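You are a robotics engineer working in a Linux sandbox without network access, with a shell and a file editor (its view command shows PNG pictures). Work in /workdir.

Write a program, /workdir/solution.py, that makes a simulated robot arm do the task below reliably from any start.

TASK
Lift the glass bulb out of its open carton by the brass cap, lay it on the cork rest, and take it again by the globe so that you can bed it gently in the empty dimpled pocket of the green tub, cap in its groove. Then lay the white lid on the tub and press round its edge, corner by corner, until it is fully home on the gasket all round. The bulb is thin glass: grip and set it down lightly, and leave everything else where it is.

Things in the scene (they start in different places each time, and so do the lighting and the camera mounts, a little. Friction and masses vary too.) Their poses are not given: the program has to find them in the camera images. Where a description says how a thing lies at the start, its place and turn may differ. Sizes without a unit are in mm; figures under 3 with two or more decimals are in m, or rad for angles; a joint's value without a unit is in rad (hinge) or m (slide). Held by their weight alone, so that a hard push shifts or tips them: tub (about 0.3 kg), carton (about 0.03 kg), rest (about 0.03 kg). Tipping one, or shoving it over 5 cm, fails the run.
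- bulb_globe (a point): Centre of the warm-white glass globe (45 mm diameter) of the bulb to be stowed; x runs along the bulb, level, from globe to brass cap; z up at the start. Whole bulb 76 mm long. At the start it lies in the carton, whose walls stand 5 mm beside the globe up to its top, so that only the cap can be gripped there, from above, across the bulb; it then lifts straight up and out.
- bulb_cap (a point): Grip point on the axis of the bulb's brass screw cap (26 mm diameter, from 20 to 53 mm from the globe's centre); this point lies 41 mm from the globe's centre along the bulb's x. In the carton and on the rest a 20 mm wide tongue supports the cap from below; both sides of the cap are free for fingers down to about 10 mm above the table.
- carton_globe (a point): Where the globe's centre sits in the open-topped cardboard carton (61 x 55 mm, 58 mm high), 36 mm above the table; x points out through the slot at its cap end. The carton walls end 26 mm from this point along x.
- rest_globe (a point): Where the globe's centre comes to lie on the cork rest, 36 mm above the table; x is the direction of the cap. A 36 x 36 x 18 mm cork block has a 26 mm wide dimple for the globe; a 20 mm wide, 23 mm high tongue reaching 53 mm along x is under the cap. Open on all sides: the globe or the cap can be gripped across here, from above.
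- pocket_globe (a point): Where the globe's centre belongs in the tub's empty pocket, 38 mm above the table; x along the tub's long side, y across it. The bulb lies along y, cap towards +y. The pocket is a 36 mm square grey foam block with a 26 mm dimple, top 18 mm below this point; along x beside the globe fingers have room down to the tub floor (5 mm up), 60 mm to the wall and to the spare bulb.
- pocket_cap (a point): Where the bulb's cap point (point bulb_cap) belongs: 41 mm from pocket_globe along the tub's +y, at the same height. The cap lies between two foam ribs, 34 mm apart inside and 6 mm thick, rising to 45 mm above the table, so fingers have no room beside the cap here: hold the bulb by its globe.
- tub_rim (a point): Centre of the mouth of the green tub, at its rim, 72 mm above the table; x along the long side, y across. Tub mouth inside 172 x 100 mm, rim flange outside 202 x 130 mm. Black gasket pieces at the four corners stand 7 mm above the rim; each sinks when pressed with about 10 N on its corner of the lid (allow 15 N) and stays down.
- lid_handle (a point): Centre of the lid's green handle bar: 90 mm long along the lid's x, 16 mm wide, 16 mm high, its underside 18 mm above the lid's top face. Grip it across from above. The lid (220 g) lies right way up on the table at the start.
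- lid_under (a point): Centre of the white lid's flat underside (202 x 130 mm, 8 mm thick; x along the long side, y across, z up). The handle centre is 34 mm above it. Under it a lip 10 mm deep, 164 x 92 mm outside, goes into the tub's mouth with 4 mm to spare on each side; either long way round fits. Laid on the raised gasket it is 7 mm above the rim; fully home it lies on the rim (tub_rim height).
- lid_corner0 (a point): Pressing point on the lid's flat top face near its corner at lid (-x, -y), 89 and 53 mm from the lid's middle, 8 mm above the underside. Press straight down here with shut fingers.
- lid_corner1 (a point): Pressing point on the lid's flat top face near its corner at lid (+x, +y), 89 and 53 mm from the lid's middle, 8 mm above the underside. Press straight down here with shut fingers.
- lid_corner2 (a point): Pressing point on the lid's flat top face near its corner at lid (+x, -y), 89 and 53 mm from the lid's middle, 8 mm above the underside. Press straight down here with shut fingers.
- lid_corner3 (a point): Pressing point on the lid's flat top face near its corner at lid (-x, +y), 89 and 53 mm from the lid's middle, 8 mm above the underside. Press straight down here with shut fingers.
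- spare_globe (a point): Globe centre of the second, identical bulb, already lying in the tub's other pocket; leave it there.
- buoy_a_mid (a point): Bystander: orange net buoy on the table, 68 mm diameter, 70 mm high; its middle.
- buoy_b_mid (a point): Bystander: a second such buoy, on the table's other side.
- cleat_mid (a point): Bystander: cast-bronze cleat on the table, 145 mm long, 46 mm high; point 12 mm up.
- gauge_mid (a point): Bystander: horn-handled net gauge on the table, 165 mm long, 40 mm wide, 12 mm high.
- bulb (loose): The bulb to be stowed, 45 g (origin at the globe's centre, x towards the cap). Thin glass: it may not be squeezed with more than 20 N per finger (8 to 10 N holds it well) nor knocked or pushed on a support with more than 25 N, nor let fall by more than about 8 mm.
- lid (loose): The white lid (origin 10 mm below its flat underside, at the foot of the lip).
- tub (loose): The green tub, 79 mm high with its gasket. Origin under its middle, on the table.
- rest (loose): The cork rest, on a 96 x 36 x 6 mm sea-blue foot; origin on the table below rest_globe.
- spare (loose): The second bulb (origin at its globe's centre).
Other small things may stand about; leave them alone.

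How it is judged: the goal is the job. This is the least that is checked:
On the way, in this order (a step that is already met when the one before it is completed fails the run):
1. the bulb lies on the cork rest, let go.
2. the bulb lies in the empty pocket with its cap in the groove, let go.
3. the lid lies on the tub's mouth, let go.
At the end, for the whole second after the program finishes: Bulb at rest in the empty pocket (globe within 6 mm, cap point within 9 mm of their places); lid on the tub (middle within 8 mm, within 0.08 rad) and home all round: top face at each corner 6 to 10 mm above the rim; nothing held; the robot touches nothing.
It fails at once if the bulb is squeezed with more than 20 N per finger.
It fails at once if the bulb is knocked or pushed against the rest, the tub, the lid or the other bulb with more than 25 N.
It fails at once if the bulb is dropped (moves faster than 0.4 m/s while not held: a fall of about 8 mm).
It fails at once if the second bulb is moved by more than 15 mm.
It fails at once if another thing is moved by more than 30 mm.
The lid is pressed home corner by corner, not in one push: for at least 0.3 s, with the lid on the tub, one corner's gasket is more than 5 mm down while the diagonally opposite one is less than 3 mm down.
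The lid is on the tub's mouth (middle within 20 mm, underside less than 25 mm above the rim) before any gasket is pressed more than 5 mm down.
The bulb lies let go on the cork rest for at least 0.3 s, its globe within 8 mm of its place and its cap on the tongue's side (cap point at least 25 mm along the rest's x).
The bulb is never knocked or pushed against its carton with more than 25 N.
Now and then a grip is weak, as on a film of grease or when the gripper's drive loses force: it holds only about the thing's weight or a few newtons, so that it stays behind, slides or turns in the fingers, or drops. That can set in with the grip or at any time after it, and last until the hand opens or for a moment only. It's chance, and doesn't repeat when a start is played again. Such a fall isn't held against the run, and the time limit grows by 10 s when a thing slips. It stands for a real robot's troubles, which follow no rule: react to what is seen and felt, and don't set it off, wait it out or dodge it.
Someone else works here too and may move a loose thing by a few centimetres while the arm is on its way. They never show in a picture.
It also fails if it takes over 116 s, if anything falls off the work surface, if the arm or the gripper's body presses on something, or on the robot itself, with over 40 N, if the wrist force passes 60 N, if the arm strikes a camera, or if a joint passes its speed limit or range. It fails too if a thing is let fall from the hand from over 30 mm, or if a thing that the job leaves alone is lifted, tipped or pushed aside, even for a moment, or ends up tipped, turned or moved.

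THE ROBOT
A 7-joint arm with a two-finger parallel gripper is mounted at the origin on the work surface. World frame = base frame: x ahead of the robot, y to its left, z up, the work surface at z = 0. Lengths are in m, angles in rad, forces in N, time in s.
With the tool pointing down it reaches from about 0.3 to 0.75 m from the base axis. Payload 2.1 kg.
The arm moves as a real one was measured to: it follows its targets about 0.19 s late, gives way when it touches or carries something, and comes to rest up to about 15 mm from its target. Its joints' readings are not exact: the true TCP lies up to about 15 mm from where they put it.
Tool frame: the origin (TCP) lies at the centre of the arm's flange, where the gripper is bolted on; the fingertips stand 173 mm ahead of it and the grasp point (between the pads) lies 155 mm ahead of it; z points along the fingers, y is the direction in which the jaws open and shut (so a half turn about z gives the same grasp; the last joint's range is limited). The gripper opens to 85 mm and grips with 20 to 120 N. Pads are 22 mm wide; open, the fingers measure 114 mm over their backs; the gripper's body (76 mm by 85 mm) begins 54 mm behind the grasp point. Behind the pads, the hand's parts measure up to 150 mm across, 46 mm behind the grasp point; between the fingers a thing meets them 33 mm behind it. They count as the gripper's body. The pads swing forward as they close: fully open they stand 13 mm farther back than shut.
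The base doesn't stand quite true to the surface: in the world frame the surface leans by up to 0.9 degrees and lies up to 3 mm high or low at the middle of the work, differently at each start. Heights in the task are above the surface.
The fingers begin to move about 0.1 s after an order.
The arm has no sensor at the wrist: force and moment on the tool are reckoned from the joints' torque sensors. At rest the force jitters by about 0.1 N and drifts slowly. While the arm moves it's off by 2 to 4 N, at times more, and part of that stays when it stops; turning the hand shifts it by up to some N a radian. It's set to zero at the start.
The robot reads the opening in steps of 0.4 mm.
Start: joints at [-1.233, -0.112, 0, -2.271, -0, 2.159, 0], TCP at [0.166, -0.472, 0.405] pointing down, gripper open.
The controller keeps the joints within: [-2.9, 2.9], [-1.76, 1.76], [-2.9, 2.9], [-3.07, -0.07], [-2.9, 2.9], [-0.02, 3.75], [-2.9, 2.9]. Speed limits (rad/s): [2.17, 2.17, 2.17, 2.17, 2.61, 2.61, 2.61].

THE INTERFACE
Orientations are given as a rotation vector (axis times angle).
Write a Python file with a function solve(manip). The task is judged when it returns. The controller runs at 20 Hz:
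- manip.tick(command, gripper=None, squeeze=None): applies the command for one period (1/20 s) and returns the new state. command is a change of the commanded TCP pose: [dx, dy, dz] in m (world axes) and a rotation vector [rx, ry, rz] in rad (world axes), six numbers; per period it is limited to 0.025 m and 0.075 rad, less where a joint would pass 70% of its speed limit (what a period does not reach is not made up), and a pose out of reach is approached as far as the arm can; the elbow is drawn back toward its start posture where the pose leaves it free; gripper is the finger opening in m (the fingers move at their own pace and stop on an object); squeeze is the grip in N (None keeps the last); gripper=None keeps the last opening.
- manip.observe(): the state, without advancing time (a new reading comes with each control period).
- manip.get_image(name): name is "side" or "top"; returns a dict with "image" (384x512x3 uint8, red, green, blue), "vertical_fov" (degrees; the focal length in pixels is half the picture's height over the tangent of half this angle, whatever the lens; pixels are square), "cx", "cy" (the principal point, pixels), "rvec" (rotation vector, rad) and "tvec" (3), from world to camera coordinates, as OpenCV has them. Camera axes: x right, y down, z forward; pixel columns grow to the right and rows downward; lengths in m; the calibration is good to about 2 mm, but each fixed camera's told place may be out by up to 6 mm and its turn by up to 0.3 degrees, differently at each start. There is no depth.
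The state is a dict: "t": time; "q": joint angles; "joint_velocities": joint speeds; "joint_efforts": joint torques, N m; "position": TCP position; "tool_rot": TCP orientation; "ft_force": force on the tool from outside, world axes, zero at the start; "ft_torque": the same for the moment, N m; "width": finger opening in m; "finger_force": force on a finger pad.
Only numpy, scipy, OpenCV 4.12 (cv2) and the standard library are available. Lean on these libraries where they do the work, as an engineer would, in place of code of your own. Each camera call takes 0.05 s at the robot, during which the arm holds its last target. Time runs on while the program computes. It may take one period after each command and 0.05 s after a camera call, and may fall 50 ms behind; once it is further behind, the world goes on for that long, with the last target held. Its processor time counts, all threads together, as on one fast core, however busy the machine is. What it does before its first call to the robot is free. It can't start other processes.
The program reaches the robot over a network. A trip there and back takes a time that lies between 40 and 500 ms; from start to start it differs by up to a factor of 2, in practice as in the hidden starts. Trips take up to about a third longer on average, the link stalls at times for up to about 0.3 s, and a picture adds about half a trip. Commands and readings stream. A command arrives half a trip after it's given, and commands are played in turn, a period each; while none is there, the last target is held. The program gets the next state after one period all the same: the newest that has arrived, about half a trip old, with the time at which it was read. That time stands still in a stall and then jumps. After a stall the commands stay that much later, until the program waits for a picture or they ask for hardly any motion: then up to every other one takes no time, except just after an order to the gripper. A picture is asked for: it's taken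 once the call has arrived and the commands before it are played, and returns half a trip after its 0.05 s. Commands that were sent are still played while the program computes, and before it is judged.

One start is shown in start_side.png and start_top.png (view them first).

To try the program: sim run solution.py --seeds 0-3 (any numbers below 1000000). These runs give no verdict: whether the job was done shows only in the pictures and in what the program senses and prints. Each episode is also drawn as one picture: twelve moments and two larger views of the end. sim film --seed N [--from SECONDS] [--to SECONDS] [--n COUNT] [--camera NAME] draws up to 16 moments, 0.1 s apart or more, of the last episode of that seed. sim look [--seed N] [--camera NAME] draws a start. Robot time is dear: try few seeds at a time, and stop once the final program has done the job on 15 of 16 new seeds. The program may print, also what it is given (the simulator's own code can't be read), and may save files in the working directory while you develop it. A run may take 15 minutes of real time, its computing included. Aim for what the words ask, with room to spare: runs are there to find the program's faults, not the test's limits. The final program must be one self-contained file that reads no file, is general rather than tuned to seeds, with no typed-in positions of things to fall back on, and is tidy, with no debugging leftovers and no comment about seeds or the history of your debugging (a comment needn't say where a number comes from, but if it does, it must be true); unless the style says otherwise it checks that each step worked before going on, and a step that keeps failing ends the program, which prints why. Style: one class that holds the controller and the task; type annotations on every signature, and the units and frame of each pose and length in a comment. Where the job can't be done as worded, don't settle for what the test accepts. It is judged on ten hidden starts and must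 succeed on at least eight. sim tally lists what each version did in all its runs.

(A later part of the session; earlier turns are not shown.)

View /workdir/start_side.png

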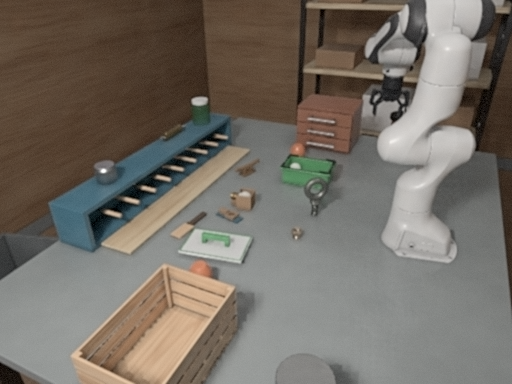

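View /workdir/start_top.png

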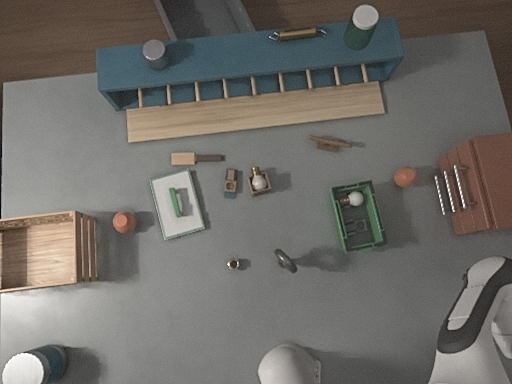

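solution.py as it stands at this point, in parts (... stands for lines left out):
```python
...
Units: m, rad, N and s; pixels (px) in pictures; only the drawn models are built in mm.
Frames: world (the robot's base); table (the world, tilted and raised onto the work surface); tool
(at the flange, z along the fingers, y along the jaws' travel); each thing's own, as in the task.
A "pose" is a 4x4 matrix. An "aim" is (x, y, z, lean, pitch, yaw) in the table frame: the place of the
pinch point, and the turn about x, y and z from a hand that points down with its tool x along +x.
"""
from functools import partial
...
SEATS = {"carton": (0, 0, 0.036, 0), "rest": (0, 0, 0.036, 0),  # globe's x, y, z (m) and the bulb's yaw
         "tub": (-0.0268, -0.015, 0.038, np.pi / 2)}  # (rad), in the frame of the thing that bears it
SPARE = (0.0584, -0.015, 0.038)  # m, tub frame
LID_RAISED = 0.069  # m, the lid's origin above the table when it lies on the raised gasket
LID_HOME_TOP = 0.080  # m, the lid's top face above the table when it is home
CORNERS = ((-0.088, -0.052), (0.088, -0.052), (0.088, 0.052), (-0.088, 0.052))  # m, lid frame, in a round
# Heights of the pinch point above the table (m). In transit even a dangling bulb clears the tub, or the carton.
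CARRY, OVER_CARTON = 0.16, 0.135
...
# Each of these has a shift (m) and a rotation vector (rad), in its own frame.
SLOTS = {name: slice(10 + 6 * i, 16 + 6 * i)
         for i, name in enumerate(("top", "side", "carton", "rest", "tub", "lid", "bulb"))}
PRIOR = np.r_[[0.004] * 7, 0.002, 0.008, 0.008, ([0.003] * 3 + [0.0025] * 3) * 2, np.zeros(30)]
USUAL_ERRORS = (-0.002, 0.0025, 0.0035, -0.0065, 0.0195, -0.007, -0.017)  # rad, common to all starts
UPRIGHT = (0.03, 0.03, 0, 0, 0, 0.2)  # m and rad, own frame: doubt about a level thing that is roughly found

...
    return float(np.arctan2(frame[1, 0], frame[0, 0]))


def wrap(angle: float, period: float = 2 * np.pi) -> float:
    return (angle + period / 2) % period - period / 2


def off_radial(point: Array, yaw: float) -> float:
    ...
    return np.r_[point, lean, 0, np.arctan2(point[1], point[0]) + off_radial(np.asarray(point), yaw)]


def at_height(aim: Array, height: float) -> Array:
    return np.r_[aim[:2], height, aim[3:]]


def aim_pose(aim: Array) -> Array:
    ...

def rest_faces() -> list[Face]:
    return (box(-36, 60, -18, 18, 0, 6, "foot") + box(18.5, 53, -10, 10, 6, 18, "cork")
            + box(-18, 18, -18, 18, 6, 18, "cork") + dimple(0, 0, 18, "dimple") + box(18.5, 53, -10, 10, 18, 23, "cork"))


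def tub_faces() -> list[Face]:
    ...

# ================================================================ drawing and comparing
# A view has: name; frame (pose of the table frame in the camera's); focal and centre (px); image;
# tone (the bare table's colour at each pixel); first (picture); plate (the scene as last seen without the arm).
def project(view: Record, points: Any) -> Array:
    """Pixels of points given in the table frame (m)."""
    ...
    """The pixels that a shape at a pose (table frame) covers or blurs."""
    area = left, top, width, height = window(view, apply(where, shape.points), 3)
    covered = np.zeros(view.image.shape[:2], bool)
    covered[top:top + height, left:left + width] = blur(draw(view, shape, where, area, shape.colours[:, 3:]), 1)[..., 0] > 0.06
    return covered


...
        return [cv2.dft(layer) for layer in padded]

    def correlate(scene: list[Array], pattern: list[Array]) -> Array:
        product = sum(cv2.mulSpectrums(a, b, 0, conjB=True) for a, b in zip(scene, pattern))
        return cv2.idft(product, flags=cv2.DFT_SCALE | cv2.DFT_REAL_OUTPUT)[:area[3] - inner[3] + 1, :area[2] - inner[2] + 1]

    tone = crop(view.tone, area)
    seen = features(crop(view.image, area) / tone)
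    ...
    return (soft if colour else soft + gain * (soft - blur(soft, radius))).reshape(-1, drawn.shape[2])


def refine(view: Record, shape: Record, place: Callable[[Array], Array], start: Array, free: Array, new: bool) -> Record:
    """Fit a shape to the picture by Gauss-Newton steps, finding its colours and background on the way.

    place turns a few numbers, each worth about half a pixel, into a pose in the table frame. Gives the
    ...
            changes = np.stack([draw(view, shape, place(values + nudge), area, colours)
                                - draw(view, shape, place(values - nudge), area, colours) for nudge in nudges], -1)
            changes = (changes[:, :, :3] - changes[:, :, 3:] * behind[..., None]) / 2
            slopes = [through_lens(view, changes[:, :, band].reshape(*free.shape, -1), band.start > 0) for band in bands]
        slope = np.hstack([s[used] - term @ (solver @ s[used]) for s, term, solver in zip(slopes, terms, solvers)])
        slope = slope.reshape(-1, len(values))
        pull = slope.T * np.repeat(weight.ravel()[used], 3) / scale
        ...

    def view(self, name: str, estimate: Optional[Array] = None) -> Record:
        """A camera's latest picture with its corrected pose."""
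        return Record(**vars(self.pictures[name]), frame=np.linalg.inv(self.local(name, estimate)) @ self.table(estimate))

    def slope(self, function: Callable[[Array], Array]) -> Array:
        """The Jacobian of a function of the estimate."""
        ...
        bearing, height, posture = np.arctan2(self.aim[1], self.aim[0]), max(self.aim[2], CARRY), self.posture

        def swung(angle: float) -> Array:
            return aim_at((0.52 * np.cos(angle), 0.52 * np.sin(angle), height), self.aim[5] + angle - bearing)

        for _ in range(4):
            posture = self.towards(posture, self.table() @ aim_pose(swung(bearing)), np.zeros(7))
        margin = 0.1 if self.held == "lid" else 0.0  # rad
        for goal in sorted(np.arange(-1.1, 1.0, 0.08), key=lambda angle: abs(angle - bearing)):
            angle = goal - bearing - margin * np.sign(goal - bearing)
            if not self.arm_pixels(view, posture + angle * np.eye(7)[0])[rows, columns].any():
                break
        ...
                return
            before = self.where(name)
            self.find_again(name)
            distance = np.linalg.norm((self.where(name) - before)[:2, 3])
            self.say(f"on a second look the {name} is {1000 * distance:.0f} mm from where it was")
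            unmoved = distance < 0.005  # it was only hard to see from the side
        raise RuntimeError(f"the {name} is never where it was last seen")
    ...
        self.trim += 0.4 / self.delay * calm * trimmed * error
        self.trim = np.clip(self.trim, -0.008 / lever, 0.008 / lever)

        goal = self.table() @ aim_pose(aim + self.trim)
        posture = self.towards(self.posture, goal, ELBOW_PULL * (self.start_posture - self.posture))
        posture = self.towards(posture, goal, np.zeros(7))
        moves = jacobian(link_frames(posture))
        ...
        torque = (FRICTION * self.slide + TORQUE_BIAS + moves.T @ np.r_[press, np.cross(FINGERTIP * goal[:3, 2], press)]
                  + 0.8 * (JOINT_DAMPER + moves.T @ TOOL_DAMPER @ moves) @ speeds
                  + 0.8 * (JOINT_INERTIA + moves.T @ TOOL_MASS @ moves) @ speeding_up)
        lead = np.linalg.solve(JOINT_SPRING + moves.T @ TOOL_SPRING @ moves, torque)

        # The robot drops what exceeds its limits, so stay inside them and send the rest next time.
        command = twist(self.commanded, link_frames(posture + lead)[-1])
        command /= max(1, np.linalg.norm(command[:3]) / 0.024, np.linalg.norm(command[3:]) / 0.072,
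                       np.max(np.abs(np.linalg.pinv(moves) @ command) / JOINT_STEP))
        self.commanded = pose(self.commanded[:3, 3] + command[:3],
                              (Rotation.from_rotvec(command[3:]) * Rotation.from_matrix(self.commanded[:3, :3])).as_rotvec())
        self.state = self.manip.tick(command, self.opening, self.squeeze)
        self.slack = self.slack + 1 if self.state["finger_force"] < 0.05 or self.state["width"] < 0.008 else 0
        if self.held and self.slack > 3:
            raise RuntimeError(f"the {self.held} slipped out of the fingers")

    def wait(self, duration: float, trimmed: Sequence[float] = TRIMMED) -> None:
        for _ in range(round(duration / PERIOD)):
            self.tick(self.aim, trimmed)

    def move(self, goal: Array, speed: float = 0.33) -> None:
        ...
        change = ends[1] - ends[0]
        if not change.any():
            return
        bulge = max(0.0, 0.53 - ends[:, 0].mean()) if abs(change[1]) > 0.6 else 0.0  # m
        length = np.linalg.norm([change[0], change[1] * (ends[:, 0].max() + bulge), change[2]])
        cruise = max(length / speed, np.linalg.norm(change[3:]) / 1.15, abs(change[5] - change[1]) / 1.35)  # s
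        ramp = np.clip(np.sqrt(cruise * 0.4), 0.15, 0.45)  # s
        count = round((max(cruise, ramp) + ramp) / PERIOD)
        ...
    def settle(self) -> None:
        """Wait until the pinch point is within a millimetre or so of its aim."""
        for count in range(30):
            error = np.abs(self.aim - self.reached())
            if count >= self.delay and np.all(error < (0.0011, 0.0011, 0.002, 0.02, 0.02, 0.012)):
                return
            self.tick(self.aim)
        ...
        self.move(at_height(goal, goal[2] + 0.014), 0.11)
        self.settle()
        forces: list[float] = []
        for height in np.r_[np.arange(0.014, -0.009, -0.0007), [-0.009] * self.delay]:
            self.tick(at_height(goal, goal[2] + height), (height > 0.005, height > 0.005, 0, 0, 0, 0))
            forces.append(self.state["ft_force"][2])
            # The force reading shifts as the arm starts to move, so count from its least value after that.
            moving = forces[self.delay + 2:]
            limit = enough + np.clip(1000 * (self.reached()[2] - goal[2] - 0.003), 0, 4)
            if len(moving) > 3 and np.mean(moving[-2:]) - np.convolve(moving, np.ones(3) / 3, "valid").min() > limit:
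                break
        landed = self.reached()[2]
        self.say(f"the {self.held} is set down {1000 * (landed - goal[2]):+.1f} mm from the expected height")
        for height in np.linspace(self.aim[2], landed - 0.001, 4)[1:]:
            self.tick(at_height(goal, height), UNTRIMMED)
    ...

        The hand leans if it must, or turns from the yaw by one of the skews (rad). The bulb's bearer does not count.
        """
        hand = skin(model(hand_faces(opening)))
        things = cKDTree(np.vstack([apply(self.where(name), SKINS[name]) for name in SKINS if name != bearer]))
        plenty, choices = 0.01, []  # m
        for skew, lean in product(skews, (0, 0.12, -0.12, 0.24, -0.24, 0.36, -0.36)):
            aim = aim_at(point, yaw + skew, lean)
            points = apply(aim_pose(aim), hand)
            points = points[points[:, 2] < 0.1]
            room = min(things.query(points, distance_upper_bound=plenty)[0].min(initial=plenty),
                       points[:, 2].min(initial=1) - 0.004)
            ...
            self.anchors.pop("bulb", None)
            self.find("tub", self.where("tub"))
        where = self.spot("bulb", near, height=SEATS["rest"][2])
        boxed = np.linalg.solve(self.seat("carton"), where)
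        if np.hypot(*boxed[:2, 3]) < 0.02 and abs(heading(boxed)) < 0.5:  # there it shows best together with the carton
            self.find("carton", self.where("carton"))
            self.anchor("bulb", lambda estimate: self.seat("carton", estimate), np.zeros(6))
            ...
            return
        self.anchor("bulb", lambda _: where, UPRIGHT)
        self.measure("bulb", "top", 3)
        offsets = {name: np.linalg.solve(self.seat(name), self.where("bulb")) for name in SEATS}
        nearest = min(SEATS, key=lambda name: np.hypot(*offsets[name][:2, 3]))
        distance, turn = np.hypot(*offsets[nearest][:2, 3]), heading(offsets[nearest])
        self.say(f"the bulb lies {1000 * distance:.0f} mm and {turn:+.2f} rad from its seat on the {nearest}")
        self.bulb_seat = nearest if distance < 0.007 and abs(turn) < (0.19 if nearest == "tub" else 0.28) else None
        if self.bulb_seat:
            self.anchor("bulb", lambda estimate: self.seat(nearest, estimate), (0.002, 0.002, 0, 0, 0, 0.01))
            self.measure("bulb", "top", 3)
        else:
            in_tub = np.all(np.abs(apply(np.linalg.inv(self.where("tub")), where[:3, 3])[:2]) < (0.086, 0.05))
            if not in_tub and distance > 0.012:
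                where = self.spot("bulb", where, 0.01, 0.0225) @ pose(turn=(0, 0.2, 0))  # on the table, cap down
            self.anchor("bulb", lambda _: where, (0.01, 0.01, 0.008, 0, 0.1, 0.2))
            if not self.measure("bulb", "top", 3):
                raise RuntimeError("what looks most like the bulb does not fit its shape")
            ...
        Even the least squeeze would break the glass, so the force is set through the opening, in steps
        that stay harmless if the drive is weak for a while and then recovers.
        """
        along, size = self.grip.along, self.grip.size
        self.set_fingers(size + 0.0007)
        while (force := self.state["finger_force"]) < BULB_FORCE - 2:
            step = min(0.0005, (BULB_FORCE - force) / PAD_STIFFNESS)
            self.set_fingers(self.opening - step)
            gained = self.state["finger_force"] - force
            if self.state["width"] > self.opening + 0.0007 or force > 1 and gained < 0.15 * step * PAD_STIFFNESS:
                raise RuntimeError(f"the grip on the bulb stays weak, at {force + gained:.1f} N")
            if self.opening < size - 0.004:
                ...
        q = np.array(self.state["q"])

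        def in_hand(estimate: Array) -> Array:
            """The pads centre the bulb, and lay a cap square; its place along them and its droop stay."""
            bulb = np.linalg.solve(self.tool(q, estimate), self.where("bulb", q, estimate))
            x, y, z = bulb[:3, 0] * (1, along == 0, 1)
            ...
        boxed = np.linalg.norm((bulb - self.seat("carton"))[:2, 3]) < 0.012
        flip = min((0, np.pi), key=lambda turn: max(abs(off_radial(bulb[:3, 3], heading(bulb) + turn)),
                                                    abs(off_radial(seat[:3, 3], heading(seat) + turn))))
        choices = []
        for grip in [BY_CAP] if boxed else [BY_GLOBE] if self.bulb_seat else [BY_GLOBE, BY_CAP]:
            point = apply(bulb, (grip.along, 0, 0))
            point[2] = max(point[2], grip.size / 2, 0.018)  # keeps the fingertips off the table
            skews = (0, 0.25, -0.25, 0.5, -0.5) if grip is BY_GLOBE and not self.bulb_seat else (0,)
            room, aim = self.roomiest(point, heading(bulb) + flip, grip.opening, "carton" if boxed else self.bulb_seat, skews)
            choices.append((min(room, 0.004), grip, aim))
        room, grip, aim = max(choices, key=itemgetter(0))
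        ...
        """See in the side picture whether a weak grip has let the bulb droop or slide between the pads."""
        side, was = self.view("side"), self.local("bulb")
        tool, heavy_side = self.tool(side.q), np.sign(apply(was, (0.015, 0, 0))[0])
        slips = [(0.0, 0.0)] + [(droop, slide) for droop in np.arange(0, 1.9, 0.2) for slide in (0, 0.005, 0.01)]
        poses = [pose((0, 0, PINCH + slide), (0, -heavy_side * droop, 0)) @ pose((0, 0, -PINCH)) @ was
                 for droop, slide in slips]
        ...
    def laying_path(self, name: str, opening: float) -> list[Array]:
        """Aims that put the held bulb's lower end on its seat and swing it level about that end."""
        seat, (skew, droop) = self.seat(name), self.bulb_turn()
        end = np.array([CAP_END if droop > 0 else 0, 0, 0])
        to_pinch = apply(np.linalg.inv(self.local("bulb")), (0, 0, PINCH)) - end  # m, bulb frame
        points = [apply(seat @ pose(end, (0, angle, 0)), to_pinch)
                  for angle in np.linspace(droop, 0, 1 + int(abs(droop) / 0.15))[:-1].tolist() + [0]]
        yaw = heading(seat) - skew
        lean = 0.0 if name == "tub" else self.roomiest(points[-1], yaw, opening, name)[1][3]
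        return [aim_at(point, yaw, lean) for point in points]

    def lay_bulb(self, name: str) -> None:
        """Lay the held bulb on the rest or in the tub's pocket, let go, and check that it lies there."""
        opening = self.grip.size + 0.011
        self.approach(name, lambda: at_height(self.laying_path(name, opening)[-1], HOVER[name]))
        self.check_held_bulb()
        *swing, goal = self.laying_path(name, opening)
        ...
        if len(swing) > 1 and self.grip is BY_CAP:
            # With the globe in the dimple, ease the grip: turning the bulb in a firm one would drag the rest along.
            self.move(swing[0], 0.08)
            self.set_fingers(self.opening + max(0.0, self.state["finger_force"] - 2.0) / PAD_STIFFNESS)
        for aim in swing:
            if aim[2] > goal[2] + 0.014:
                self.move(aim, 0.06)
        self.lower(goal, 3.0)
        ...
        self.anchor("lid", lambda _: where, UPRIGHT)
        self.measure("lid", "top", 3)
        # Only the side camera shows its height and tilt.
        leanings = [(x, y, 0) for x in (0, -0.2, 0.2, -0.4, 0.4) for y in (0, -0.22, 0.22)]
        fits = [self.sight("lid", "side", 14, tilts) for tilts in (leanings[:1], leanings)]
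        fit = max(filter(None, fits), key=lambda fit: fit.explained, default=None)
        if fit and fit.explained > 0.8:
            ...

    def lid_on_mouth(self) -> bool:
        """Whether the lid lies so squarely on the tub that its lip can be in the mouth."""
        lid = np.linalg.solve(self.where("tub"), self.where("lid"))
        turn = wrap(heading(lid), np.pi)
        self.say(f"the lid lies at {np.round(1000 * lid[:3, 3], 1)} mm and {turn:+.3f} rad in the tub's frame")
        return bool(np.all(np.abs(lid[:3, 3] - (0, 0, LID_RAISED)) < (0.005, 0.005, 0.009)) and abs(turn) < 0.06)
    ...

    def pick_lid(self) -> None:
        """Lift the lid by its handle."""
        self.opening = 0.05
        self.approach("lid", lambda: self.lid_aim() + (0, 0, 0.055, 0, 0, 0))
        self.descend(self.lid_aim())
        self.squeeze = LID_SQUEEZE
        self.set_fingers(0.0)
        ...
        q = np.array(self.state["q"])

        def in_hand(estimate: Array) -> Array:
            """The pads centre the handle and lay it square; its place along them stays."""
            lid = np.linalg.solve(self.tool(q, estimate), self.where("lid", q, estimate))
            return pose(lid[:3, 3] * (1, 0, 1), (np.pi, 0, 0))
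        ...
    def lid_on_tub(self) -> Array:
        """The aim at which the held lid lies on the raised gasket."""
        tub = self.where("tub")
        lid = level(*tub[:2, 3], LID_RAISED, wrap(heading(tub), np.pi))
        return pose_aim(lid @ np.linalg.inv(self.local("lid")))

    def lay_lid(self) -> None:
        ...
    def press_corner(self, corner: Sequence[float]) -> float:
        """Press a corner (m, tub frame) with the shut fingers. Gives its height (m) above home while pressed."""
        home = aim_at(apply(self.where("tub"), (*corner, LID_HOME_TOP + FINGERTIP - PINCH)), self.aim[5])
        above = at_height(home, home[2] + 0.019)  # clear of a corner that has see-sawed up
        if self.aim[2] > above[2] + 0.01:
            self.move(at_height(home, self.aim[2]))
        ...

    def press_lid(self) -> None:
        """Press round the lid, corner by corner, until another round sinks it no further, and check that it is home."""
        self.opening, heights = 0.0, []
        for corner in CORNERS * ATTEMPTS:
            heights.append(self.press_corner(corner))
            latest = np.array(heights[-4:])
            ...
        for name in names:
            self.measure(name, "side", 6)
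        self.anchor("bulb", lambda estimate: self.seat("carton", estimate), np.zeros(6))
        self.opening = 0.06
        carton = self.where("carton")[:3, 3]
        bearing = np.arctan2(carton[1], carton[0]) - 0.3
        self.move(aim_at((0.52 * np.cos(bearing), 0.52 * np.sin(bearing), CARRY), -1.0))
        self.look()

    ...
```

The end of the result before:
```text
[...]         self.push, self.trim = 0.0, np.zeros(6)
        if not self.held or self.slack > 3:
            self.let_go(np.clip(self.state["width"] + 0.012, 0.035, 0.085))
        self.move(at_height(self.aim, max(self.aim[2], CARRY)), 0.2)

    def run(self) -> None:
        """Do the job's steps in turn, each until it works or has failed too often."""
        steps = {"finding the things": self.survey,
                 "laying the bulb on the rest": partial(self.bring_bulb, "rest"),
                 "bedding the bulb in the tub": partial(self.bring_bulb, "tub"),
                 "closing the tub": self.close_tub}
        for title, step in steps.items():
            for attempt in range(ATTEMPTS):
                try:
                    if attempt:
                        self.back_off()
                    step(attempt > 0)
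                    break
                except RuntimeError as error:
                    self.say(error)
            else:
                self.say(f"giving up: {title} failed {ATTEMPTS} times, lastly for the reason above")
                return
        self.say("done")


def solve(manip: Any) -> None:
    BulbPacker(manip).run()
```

```bash
cd /workdir && python - <<'EOF'
s=open('solution.py').read()
def rep(a,b,n=1):
    global s
    assert s.count(a)>=1,a
    s=s.replace(a,b,n)
rep('''A "pose" is a 4x4 matrix. An "aim"''','''A "pose" is a 4x4 matrix (m); "q" is a set of joint readings (rad); a "plate" is a picture of the scene
without the arm. An "aim"''')
rep('''An "aim" is (x, y, z, lean, pitch, yaw) in the table frame: the place of the
pinch point, and the turn about x, y and z from a hand that points down with its tool x along +x.''','''An "aim" is (x, y, z, lean, pitch, yaw) in the table frame: the place (m) of the pinch
point, and the turn (rad) about x, y and z from a hand that points down with its tool x along +x.''')
rep("first (picture); plate (the scene as last seen without the arm).","first (the picture at the start); plate; q.")
rep("CORNERS = ((-0.088, -0.052), (0.088, -0.052), (0.088, 0.052), (-0.088, 0.052))  # m, lid frame","CORNERS = ((-0.088, -0.052), (0.088, -0.052), (0.088, 0.052), (-0.088, 0.052))  # m, tub frame")
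rep("NUDGE = ","SWING = 0.52  # m from the base's axis: the circle on which the hand swings past the things\nNUDGE = ")
rep("(0.52 * np.cos(angle), 0.52 * np.sin(angle), height)","(SWING * np.cos(angle), SWING * np.sin(angle), height)")
rep("(0.52 * np.cos(bearing), 0.52 * np.sin(bearing), CARRY)","(SWING * np.cos(bearing), SWING * np.sin(bearing), CARRY)")
rep("max(0.0, 0.53 - ends","max(0.0, SWING - ends")
rep("  # rad, common to all starts","  # rad, the reading errors' mean")
rep("PRIOR = np.r_","# Standard deviations at the start (m, rad), in the same order.\nPRIOR = np.r_")
rep('''def wrap(angle: float, period: float = 2 * np.pi) -> float:
''','''def wrap(angle: float, period: float = 2 * np.pi) -> float:
    """The equivalent angle (rad) nearest to zero."""
''')
rep('''def at_height(aim: Array, height: float) -> Array:
''','''def at_height(aim: Array, height: float) -> Array:
    """The same aim at another height (m above the table)."""
''')
rep('''    def wait(self, duration: float, trimmed: Sequence[float] = TRIMMED) -> None:
''','''    def wait(self, duration: float, trimmed: Sequence[float] = TRIMMED) -> None:
        """Hold the aim for a duration (s)."""
''')
rep('''            + box(-18, 18, -18, 18, 6, 18, "cork") + dimple(0, 0, 18, "dimple") + box(18.5, 53, -10, 10, 18, 23, "cork"))''','''            + box(-18, 18, -18, 18, 6, 18, "cork") + dimple(0, 0, 18, "dimple")
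            + box(18.5, 53, -10, 10, 18, 23, "cork"))''')
rep('''    covered[top:top + height, left:left + width] = blur(draw(view, shape, where, area, shape.colours[:, 3:]), 1)[..., 0] > 0.06
''','''    cover = blur(draw(view, shape, where, area, shape.colours[:, 3:]), 1)[..., 0]
    covered[top:top + height, left:left + width] = cover > 0.06
''')
rep('''        product = sum(cv2.mulSpectrums(a, b, 0, conjB=True) for a, b in zip(scene, pattern))
        return cv2.idft(product, flags=cv2.DFT_SCALE | cv2.DFT_REAL_OUTPUT)[:area[3] - inner[3] + 1, :area[2] - inner[2] + 1]
''','''        sums = cv2.idft(sum(cv2.mulSpectrums(a, b, 0, conjB=True) for a, b in zip(scene, pattern)),
                        flags=cv2.DFT_SCALE | cv2.DFT_REAL_OUTPUT)
        return sums[:area[3] - inner[3] + 1, :area[2] - inner[2] + 1]
''')
rep("def refine(view: Record, shape: Record, place: Callable[[Array], Array], start: Array, free: Array, new: bool) -> Record:","def refine(view: Record, shape: Record, place: Callable[[Array], Array], start: Array, free: Array,\n           new: bool) -> Record:")
rep("slopes = [through_lens(view, changes[:, :, band].reshape(*free.shape, -1), band.start > 0) for band in bands]","slopes = [through_lens(view, changes[:, :, band].reshape(*free.shape, -1), band.start > 0)\n                      for band in bands]")
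rep('''        return Record(**vars(self.pictures[name]), frame=np.linalg.inv(self.local(name, estimate)) @ self.table(estimate))
''','''        frame = np.linalg.inv(self.local(name, estimate)) @ self.table(estimate)  # the table frame in the camera's
        return Record(**vars(self.pictures[name]), frame=frame)
''')
rep('''        self.commanded = pose(self.commanded[:3, 3] + command[:3],
                              (Rotation.from_rotvec(command[3:]) * Rotation.from_matrix(self.commanded[:3, :3])).as_rotvec())
''','''        turn = Rotation.from_rotvec(command[3:]) * Rotation.from_matrix(self.commanded[:3, :3])
        self.commanded = pose(self.commanded[:3, 3] + command[:3], turn.as_rotvec())
''')
rep('''        choices = []
        for grip in''','''        bearer, choices = "carton" if boxed else self.bulb_seat, []
        for grip in''')
rep('''grip.opening, "carton" if boxed else self.bulb_seat, skews)''','''grip.opening, bearer, skews)''')
# units and frames
rep("        goal = self.table() @ aim_pose(aim + self.trim)\n","        goal = self.table() @ aim_pose(aim + self.trim)  # the tool's pose, world frame\n")
rep("        lead = np.linalg.solve(JOINT_SPRING + moves.T @ TOOL_SPRING @ moves, torque)\n","        lead = np.linalg.solve(JOINT_SPRING + moves.T @ TOOL_SPRING @ moves, torque)  # rad\n")
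rep("change[2]])\n        cruise","change[2]])  # m\n        cruise")
rep("            error = np.abs(self.aim - self.reached())\n","            error = np.abs(self.aim - self.reached())  # m and rad, table frame\n")
rep("[-0.009] * self.delay]:\n","[-0.009] * self.delay]:  # m above the aim\n")
rep("- 0.003), 0, 4)\n","- 0.003), 0, 4)  # N\n")
rep("        landed = self.reached()[2]\n","        landed = self.reached()[2]  # m above the table\n")
rep("            points = apply(aim_pose(aim), hand)\n","            points = apply(aim_pose(aim), hand)  # m, table frame\n")
rep("        hand = skin(model(hand_faces(opening)))\n","        hand = skin(model(hand_faces(opening)))  # m, tool frame\n")
rep('''        boxed = np.linalg.solve(self.seat("carton"), where)
''','''        boxed = np.linalg.solve(self.seat("carton"), where)  # its pose in the frame of its seat in the carton
''')
rep("for name in SEATS}\n","for name in SEATS}  # seats' frames\n")
rep("heading(offsets[nearest])\n","heading(offsets[nearest])  # m, rad\n")
rep('''            in_tub = np.all(np.abs(apply(np.linalg.inv(self.where("tub")), where[:3, 3])[:2]) < (0.086, 0.05))
            if not in_tub and distance > 0.012:
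                where = self.spot("bulb", where, 0.01, 0.0225) @ pose(turn=(0, 0.2, 0))  # on the table, cap down
''','''            globe = apply(np.linalg.inv(self.where("tub")), where[:3, 3])  # m, tub frame
            if np.any(np.abs(globe[:2]) > TUB_MOUTH) and distance > 0.012:  # then it lies on the table, cap down
                where = self.spot("bulb", where, 0.01, BY_GLOBE.size / 2) @ pose(turn=(0, 0.2, 0))
''')
rep("LID_RAISED = ","TUB_MOUTH = (0.086, 0.05)  # m, half its length and width\nLID_RAISED = ")
rep("        along, size = self.grip.along, self.grip.size\n","        along, size = self.grip.along, self.grip.size  # m\n")
rep("/ PAD_STIFFNESS)\n            self.set_fingers(self.opening - step)\n            gained = self.state[\"finger_force\"] - force\n","/ PAD_STIFFNESS)  # m\n            self.set_fingers(self.opening - step)\n            gained = self.state[\"finger_force\"] - force  # N\n")
rep('''"""The pads centre the bulb, and lay a cap square; its place along them and its droop stay."""''','''"""The bulb's pose in the tool frame: the pads centre it and lay a cap square, but leave its droop."""''')
rep('''"""The pads centre the handle and lay it square; its place along them stays."""''','''"""The lid's pose in the tool frame: the pads centre the handle and lay it square."""''')
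rep("            point = apply(bulb, (grip.along, 0, 0))\n","            point = apply(bulb, (grip.along, 0, 0))  # m, table frame\n")
rep("        slips = [(0.0, 0.0)] +","        # Droops (rad) and slides (m) to try, and the poses in the tool frame that they lead to.\n        slips = [(0.0, 0.0)] +")
rep("        end = np.array([CAP_END if droop > 0 else 0, 0, 0])\n","        end = np.array([CAP_END if droop > 0 else 0, 0, 0])  # m, bulb frame\n")
rep(".tolist() + [0]]\n",".tolist() + [0]]  # m, table frame\n")
rep("        opening = self.grip.size + 0.011\n","        opening = self.grip.size + 0.011  # m, once it is let go\n")
rep("for y in (0, -0.22, 0.22)]\n","for y in (0, -0.22, 0.22)]  # rad, lid frame\n")
rep('''self.where("lid"))
        turn = wrap''','''self.where("lid"))  # its pose in the tub's frame
        turn = wrap''')
rep("        self.opening = 0.05\n","        self.opening = 0.05  # m\n")
rep("(0, 0, 0.055, 0, 0, 0))\n","(0, 0, 0.055, 0, 0, 0))  # m above the grip\n")
rep("wrap(heading(tub), np.pi))\n        return","wrap(heading(tub), np.pi))  # table frame\n        return")
rep("home[2] + 0.019)  # clear of","home[2] + 0.019)  # m; clear of")
rep("self.opening, heights = 0.0, []\n","self.opening, heights = 0.0, []  # m; m above home\n")
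rep('''        self.opening = 0.06
        carton = self.where("carton")[:3, 3]
        bearing = np.arctan2(carton[1], carton[0]) - 0.3
''','''        self.opening = 0.06  # m
        carton = self.where("carton")[:3, 3]  # m, table frame
        bearing = np.arctan2(carton[1], carton[0]) - 0.3  # rad about the base, a little short of the carton
''')
rep("        for goal in sorted(np.arange(-1.1, 1.0, 0.08), key=lambda angle: abs(angle - bearing)):\n","        for goal in sorted(np.arange(-1.1, 1.0, 0.08), key=lambda angle: abs(angle - bearing)):  # rad about the base\n")
rep('''(self.where(name) - before)[:2, 3])\n''','''(self.where(name) - before)[:2, 3])  # m\n''')
open('solution.py','w').write(s)
import ast
t=ast.parse(s)
print('classes',[n.name for n in ast.walk(t) if isinstance(n,ast.ClassDef)])
for n in ast.walk(t):
    if isinstance(n,ast.FunctionDef) and (n.returns is None or any(a.annotation is None and a.arg!='self' for a in n.args.args)): print('unannotated',n.name)
names=[n.id for n in ast.walk(t) if isinstance(n,ast.Name) and isinstance(n.ctx,ast.Load)]+[n.attr for n in ast.walk(t) if isinstance(n,ast.Attribute)]
defs=[n.name for n in ast.walk(t) if isinstance(n,ast.FunctionDef)]+[x.id for n in t.body if isinstance(n,ast.Assign) for x in ast.walk(n.targets[0]) if isinstance(x,ast.Name)]+[a.asname or a.name for n in t.body if isinstance(n,(ast.Import,ast.ImportFrom)) for a in n.names]
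print('unused',[d for d in defs if d not in names]);print([(i+1,len(l)) for i,l in enumerate(s.splitlines()) if len(l)>120])
EOF
sed -n 1,14p solution.py; sim run solution.py --seeds 100-103
```

```text
classes ['BulbPacker']
unused ['__init__']
[]
"""Stow a glass bulb in a tub by way of a cork rest, then press the tub's lid home.

Things are found by drawing simple models of them and comparing these with the pictures. One Kalman
filter holds their poses together with the errors of the joint readings, of the cameras' told poses
and of the table's plane, so that the hand and the things are known in one frame.

Units: m, rad, N and s; pixels (px) in pictures; only the drawn models are built in mm.
Frames: world (the robot's base); table (the world, tilted and raised onto the work surface); tool
(at the flange, z along the fingers, y along the jaws' travel); each thing's own, as in the task.
A "pose" is a 4x4 matrix (m); "q" is a set of joint readings (rad); a "plate" is a picture of the scene
without the arm. An "aim" is (x, y, z, lean, pitch, yaw) in the table frame: the place (m) of the pinch
point, and the turn (rad) about x, y and z from a hand that points down with its tool x along +x.
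"""
from functools import partial
seed 100: ran (84.63 s, 1.83 s of it while the program computed)
  peaks (forces smoothed over 0.04 s; joint_speed as a share of its limit): {'wrist_N': 23.44, 'joint_speed': 0.57}
  printed:
     18.2 s: the bulb is set down -1.2 mm from the expected height
     21.9 s: the bulb lies 2 mm and -0.05 rad from its seat on the rest
     37.5 s: the bulb is set down +2.3 mm from the expected height
     40.8 s: the bulb lies 1 mm and +0.01 rad from its seat on the tub
     56.4 s: the lid is set down +1.5 mm from the expected height
     59.8 s: the lid lies at [-0.2  1.2 70.3] mm and -0.001 rad in the tub's frame
     82.6 s: pressed in turn, the corners were [ 1.3 -0.1 -0.9 -0.1  0.1 -1.1 -1.4 -0.2] mm above home
     83.1 s: done
seed 101: ran (102.78 s, 3.19 s of it while the program computed)
  peaks (forces smoothed over 0.04 s; joint_speed as a share of its limit): {'wrist_N': 21.63, 'joint_speed': 0.65}
  printed:
     19.5 s: the bulb is set down -0.6 mm from the expected height
     23.1 s: the bulb lies 1 mm and +0.09 rad from its seat on the rest
     40.6 s: the bulb is set down +1.1 mm from the expected height
     44.2 s: the bulb lies 3 mm and -0.02 rad from its seat on the tub
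     52.7 s: the lid slipped out of the fingers
     56.1 s: the lid lies at [ -47.2 -565.5    0.6] mm and -0.196 rad in the tub's frame
     73.6 s: the lid is set down +1.7 mm from the expected height
     77.2 s: the lid lies at [ 0.9 -1.7 69.7] mm and +0.001 rad in the tub's frame
    100.7 s: pressed in turn, the corners were [-1.2  0.5  0.2 -2.2 -2.3 -0.4 -0.4 -2.2] mm above home
    101.2 s: done
seed 102: ran (95.81 s, 2.57 s of it while the program computed)
  peaks (forces smoothed over 0.04 s; joint_speed as a share of its limit): {'wrist_N': 21.39, 'joint_speed': 0.66}; upsets: ['rest was moved 26 mm at 3.4 s']
  printed:
     19.1 s: on a second look the rest is 25 mm from where it was
     25.5 s: the bulb is set down -1.0 mm from the expected height
     29.3 s: the bulb lies 2 mm and +0.10 rad from its seat on the rest
     46.1 s: the bulb is set down -0.4 mm from the expected height
     49.9 s: the bulb lies 2 mm and -0.11 rad from its seat on the tub
     66.7 s: the lid is set down +0.7 mm from the expected height
     70.4 s: the lid lies at [-1.   3.  69.7] mm and +0.005 rad in the tub's frame
     93.7 s: pressed in turn, the corners were [-1.3 -1.5 -1.8 -2.3 -2.6 -2.6 -2.4 -2.4] mm above home
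     94.2 s: done
seed 103: ran (89.93 s, 2.33 s of it while the program computed)
  peaks (forces smoothed over 0.04 s; joint_speed as a share of its limit): {'wrist_N': 22.18, 'joint_speed': 0.51}; upsets: ['rest was moved 18 mm at 5.0 s']
  printed:
     17.1 s: on a second look the rest is 17 mm from where it was
     23.8 s: the bulb is set down -1.1 mm from the expected height
     27.3 s: the bulb lies 1 mm and -0.08 rad from its seat on the rest
     42.8 s: the bulb is set down -1.3 mm from the expected height
     46.2 s: the bulb lies 3 mm and -0.11 rad from its seat on the tub
     62.0 s: the lid is set down -1.2 mm from the expected height
     65.2 s: the lid lies at [ 0.6 -0.2 67.7] mm and -0.002 rad in the tub's frame
     87.7 s: pressed in turn, the corners were [-0.5 -0.9 -1.2 -1.8 -1.6 -1.7 -1.8 -1.8] mm above home
     88.3 s: done
seed 100 drawn, picture: /workdir/pics/film_59_100.png
seed 101 drawn, picture: /workdir/pics/film_59_101.png
seed 102 drawn, picture: /workdir/pics/film_59_102.png
seed 103 drawn, picture: /workdir/pics/film_59_103.png
4 run
```

View /workdir/pics/film_59_101.png

```bash
cd /workdir && sim run solution.py --seeds 104-107
```

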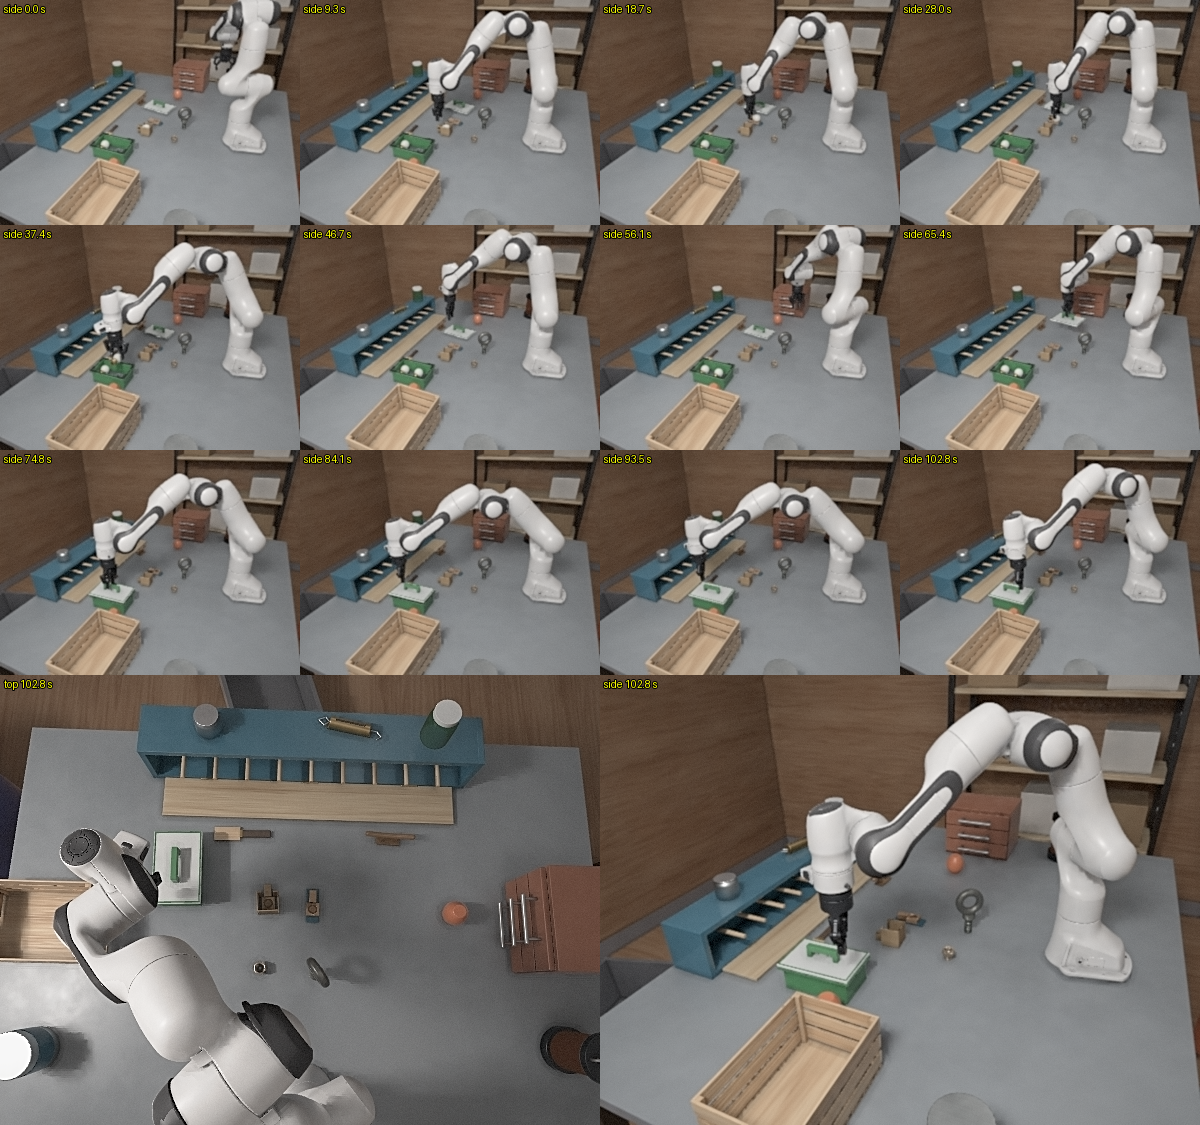

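```text
seed 104: ran (90.51 s, 3.09 s of it while the program computed)
  peaks (forces smoothed over 0.04 s; joint_speed as a share of its limit): {'wrist_N': 21.7, 'joint_speed': 0.63}
  printed:
     20.1 s: the bulb is set down +0.1 mm from the expected height
     23.9 s: the bulb lies 1 mm and +0.02 rad from its seat on the rest
     41.1 s: the bulb is set down +0.5 mm from the expected height
     44.8 s: the bulb lies 2 mm and -0.08 rad from its seat on the tub
     61.0 s: the lid is set down +2.2 mm from the expected height
     64.6 s: the lid lies at [-0.3  2.9 71.2] mm and +0.004 rad in the tub's frame
     88.4 s: pressed in turn, the corners were [ 0.5  0.2 -0.5 -0.9 -0.6 -0.7 -1.  -0.9] mm above home
     89.0 s: done
seed 105: ran (87.35 s, 2.56 s of it while the program computed)
  peaks (forces smoothed over 0.04 s; joint_speed as a share of its limit): {'wrist_N': 23.25, 'joint_speed': 0.57}; upsets: ['rest was moved 29 mm at 3.5 s']
  printed:
     17.4 s: on a second look the rest is 30 mm from where it was
     23.7 s: the bulb is set down +0.6 mm from the expected height
     27.3 s: the bulb lies 3 mm and +0.08 rad from its seat on the rest
     41.8 s: the bulb is set down +3.1 mm from the expected height
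     45.3 s: the bulb lies 2 mm and -0.02 rad from its seat on the tub
     59.7 s: the lid is set down +0.8 mm from the expected height
     62.9 s: the lid lies at [-0.2  1.3 69.6] mm and +0.006 rad in the tub's frame
     85.3 s: pressed in turn, the corners were [ 2.   0.1 -0.6  0.5  0.7 -0.9 -1.2  0.5] mm above home
     85.9 s: done
seed 106: ran (95.74 s, 2.52 s of it while the program computed)
  peaks (forces smoothed over 0.04 s; joint_speed as a share of its limit): {'wrist_N': 22.13, 'joint_speed': 0.54}
  printed:
     11.0 s: on a second look the carton is 1 mm from where it was
     22.3 s: the bulb has drooped by 0.8 rad and slid by 10 mm
     28.4 s: the bulb is set down -5.6 mm from the expected height
     32.1 s: the bulb lies 4 mm and +0.01 rad from its seat on the rest
     48.6 s: the bulb is set down +1.7 mm from the expected height
     51.9 s: the bulb lies 3 mm and -0.09 rad from its seat on the tub
     67.2 s: the lid is set down -0.3 mm from the expected height
     70.5 s: the lid lies at [ 0.6 -0.5 68.4] mm and -0.001 rad in the tub's frame
     93.5 s: pressed in turn, the corners were [ 0.3  0.4  0.5 -0.6 -0.8 -0.4 -0.1 -0.6] mm above home
     94.1 s: done
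seed 107: ran (88.03 s, 2.13 s of it while the program computed)
  peaks (forces smoothed over 0.04 s; joint_speed as a share of its limit): {'wrist_N': 23.96, 'joint_speed': 0.65}
  printed:
     19.1 s: the bulb is set down -1.0 mm from the expected height
     22.9 s: the bulb lies 1 mm and +0.09 rad from its seat on the rest
     40.0 s: the bulb is set down -0.1 mm from the expected height
     43.5 s: the bulb lies 2 mm and -0.02 rad from its seat on the tub
     59.3 s: the lid is set down -0.3 mm from the expected height
     63.1 s: the lid lies at [ 1.9  1.2 68.6] mm and -0.002 rad in the tub's frame
     85.9 s: pressed in turn, the corners were [ 0.5 -0.7 -1.1 -0.7 -0.9 -1.8 -1.6 -0.7] mm above home
     86.5 s: done
seed 104 drawn, picture: /workdir/pics/film_63_104.png
seed 105 drawn, picture: /workdir/pics/film_63_105.png
seed 106 drawn, picture: /workdir/pics/film_63_106.png
seed 107 drawn, picture: /workdir/pics/film_63_107.png
4 run
```

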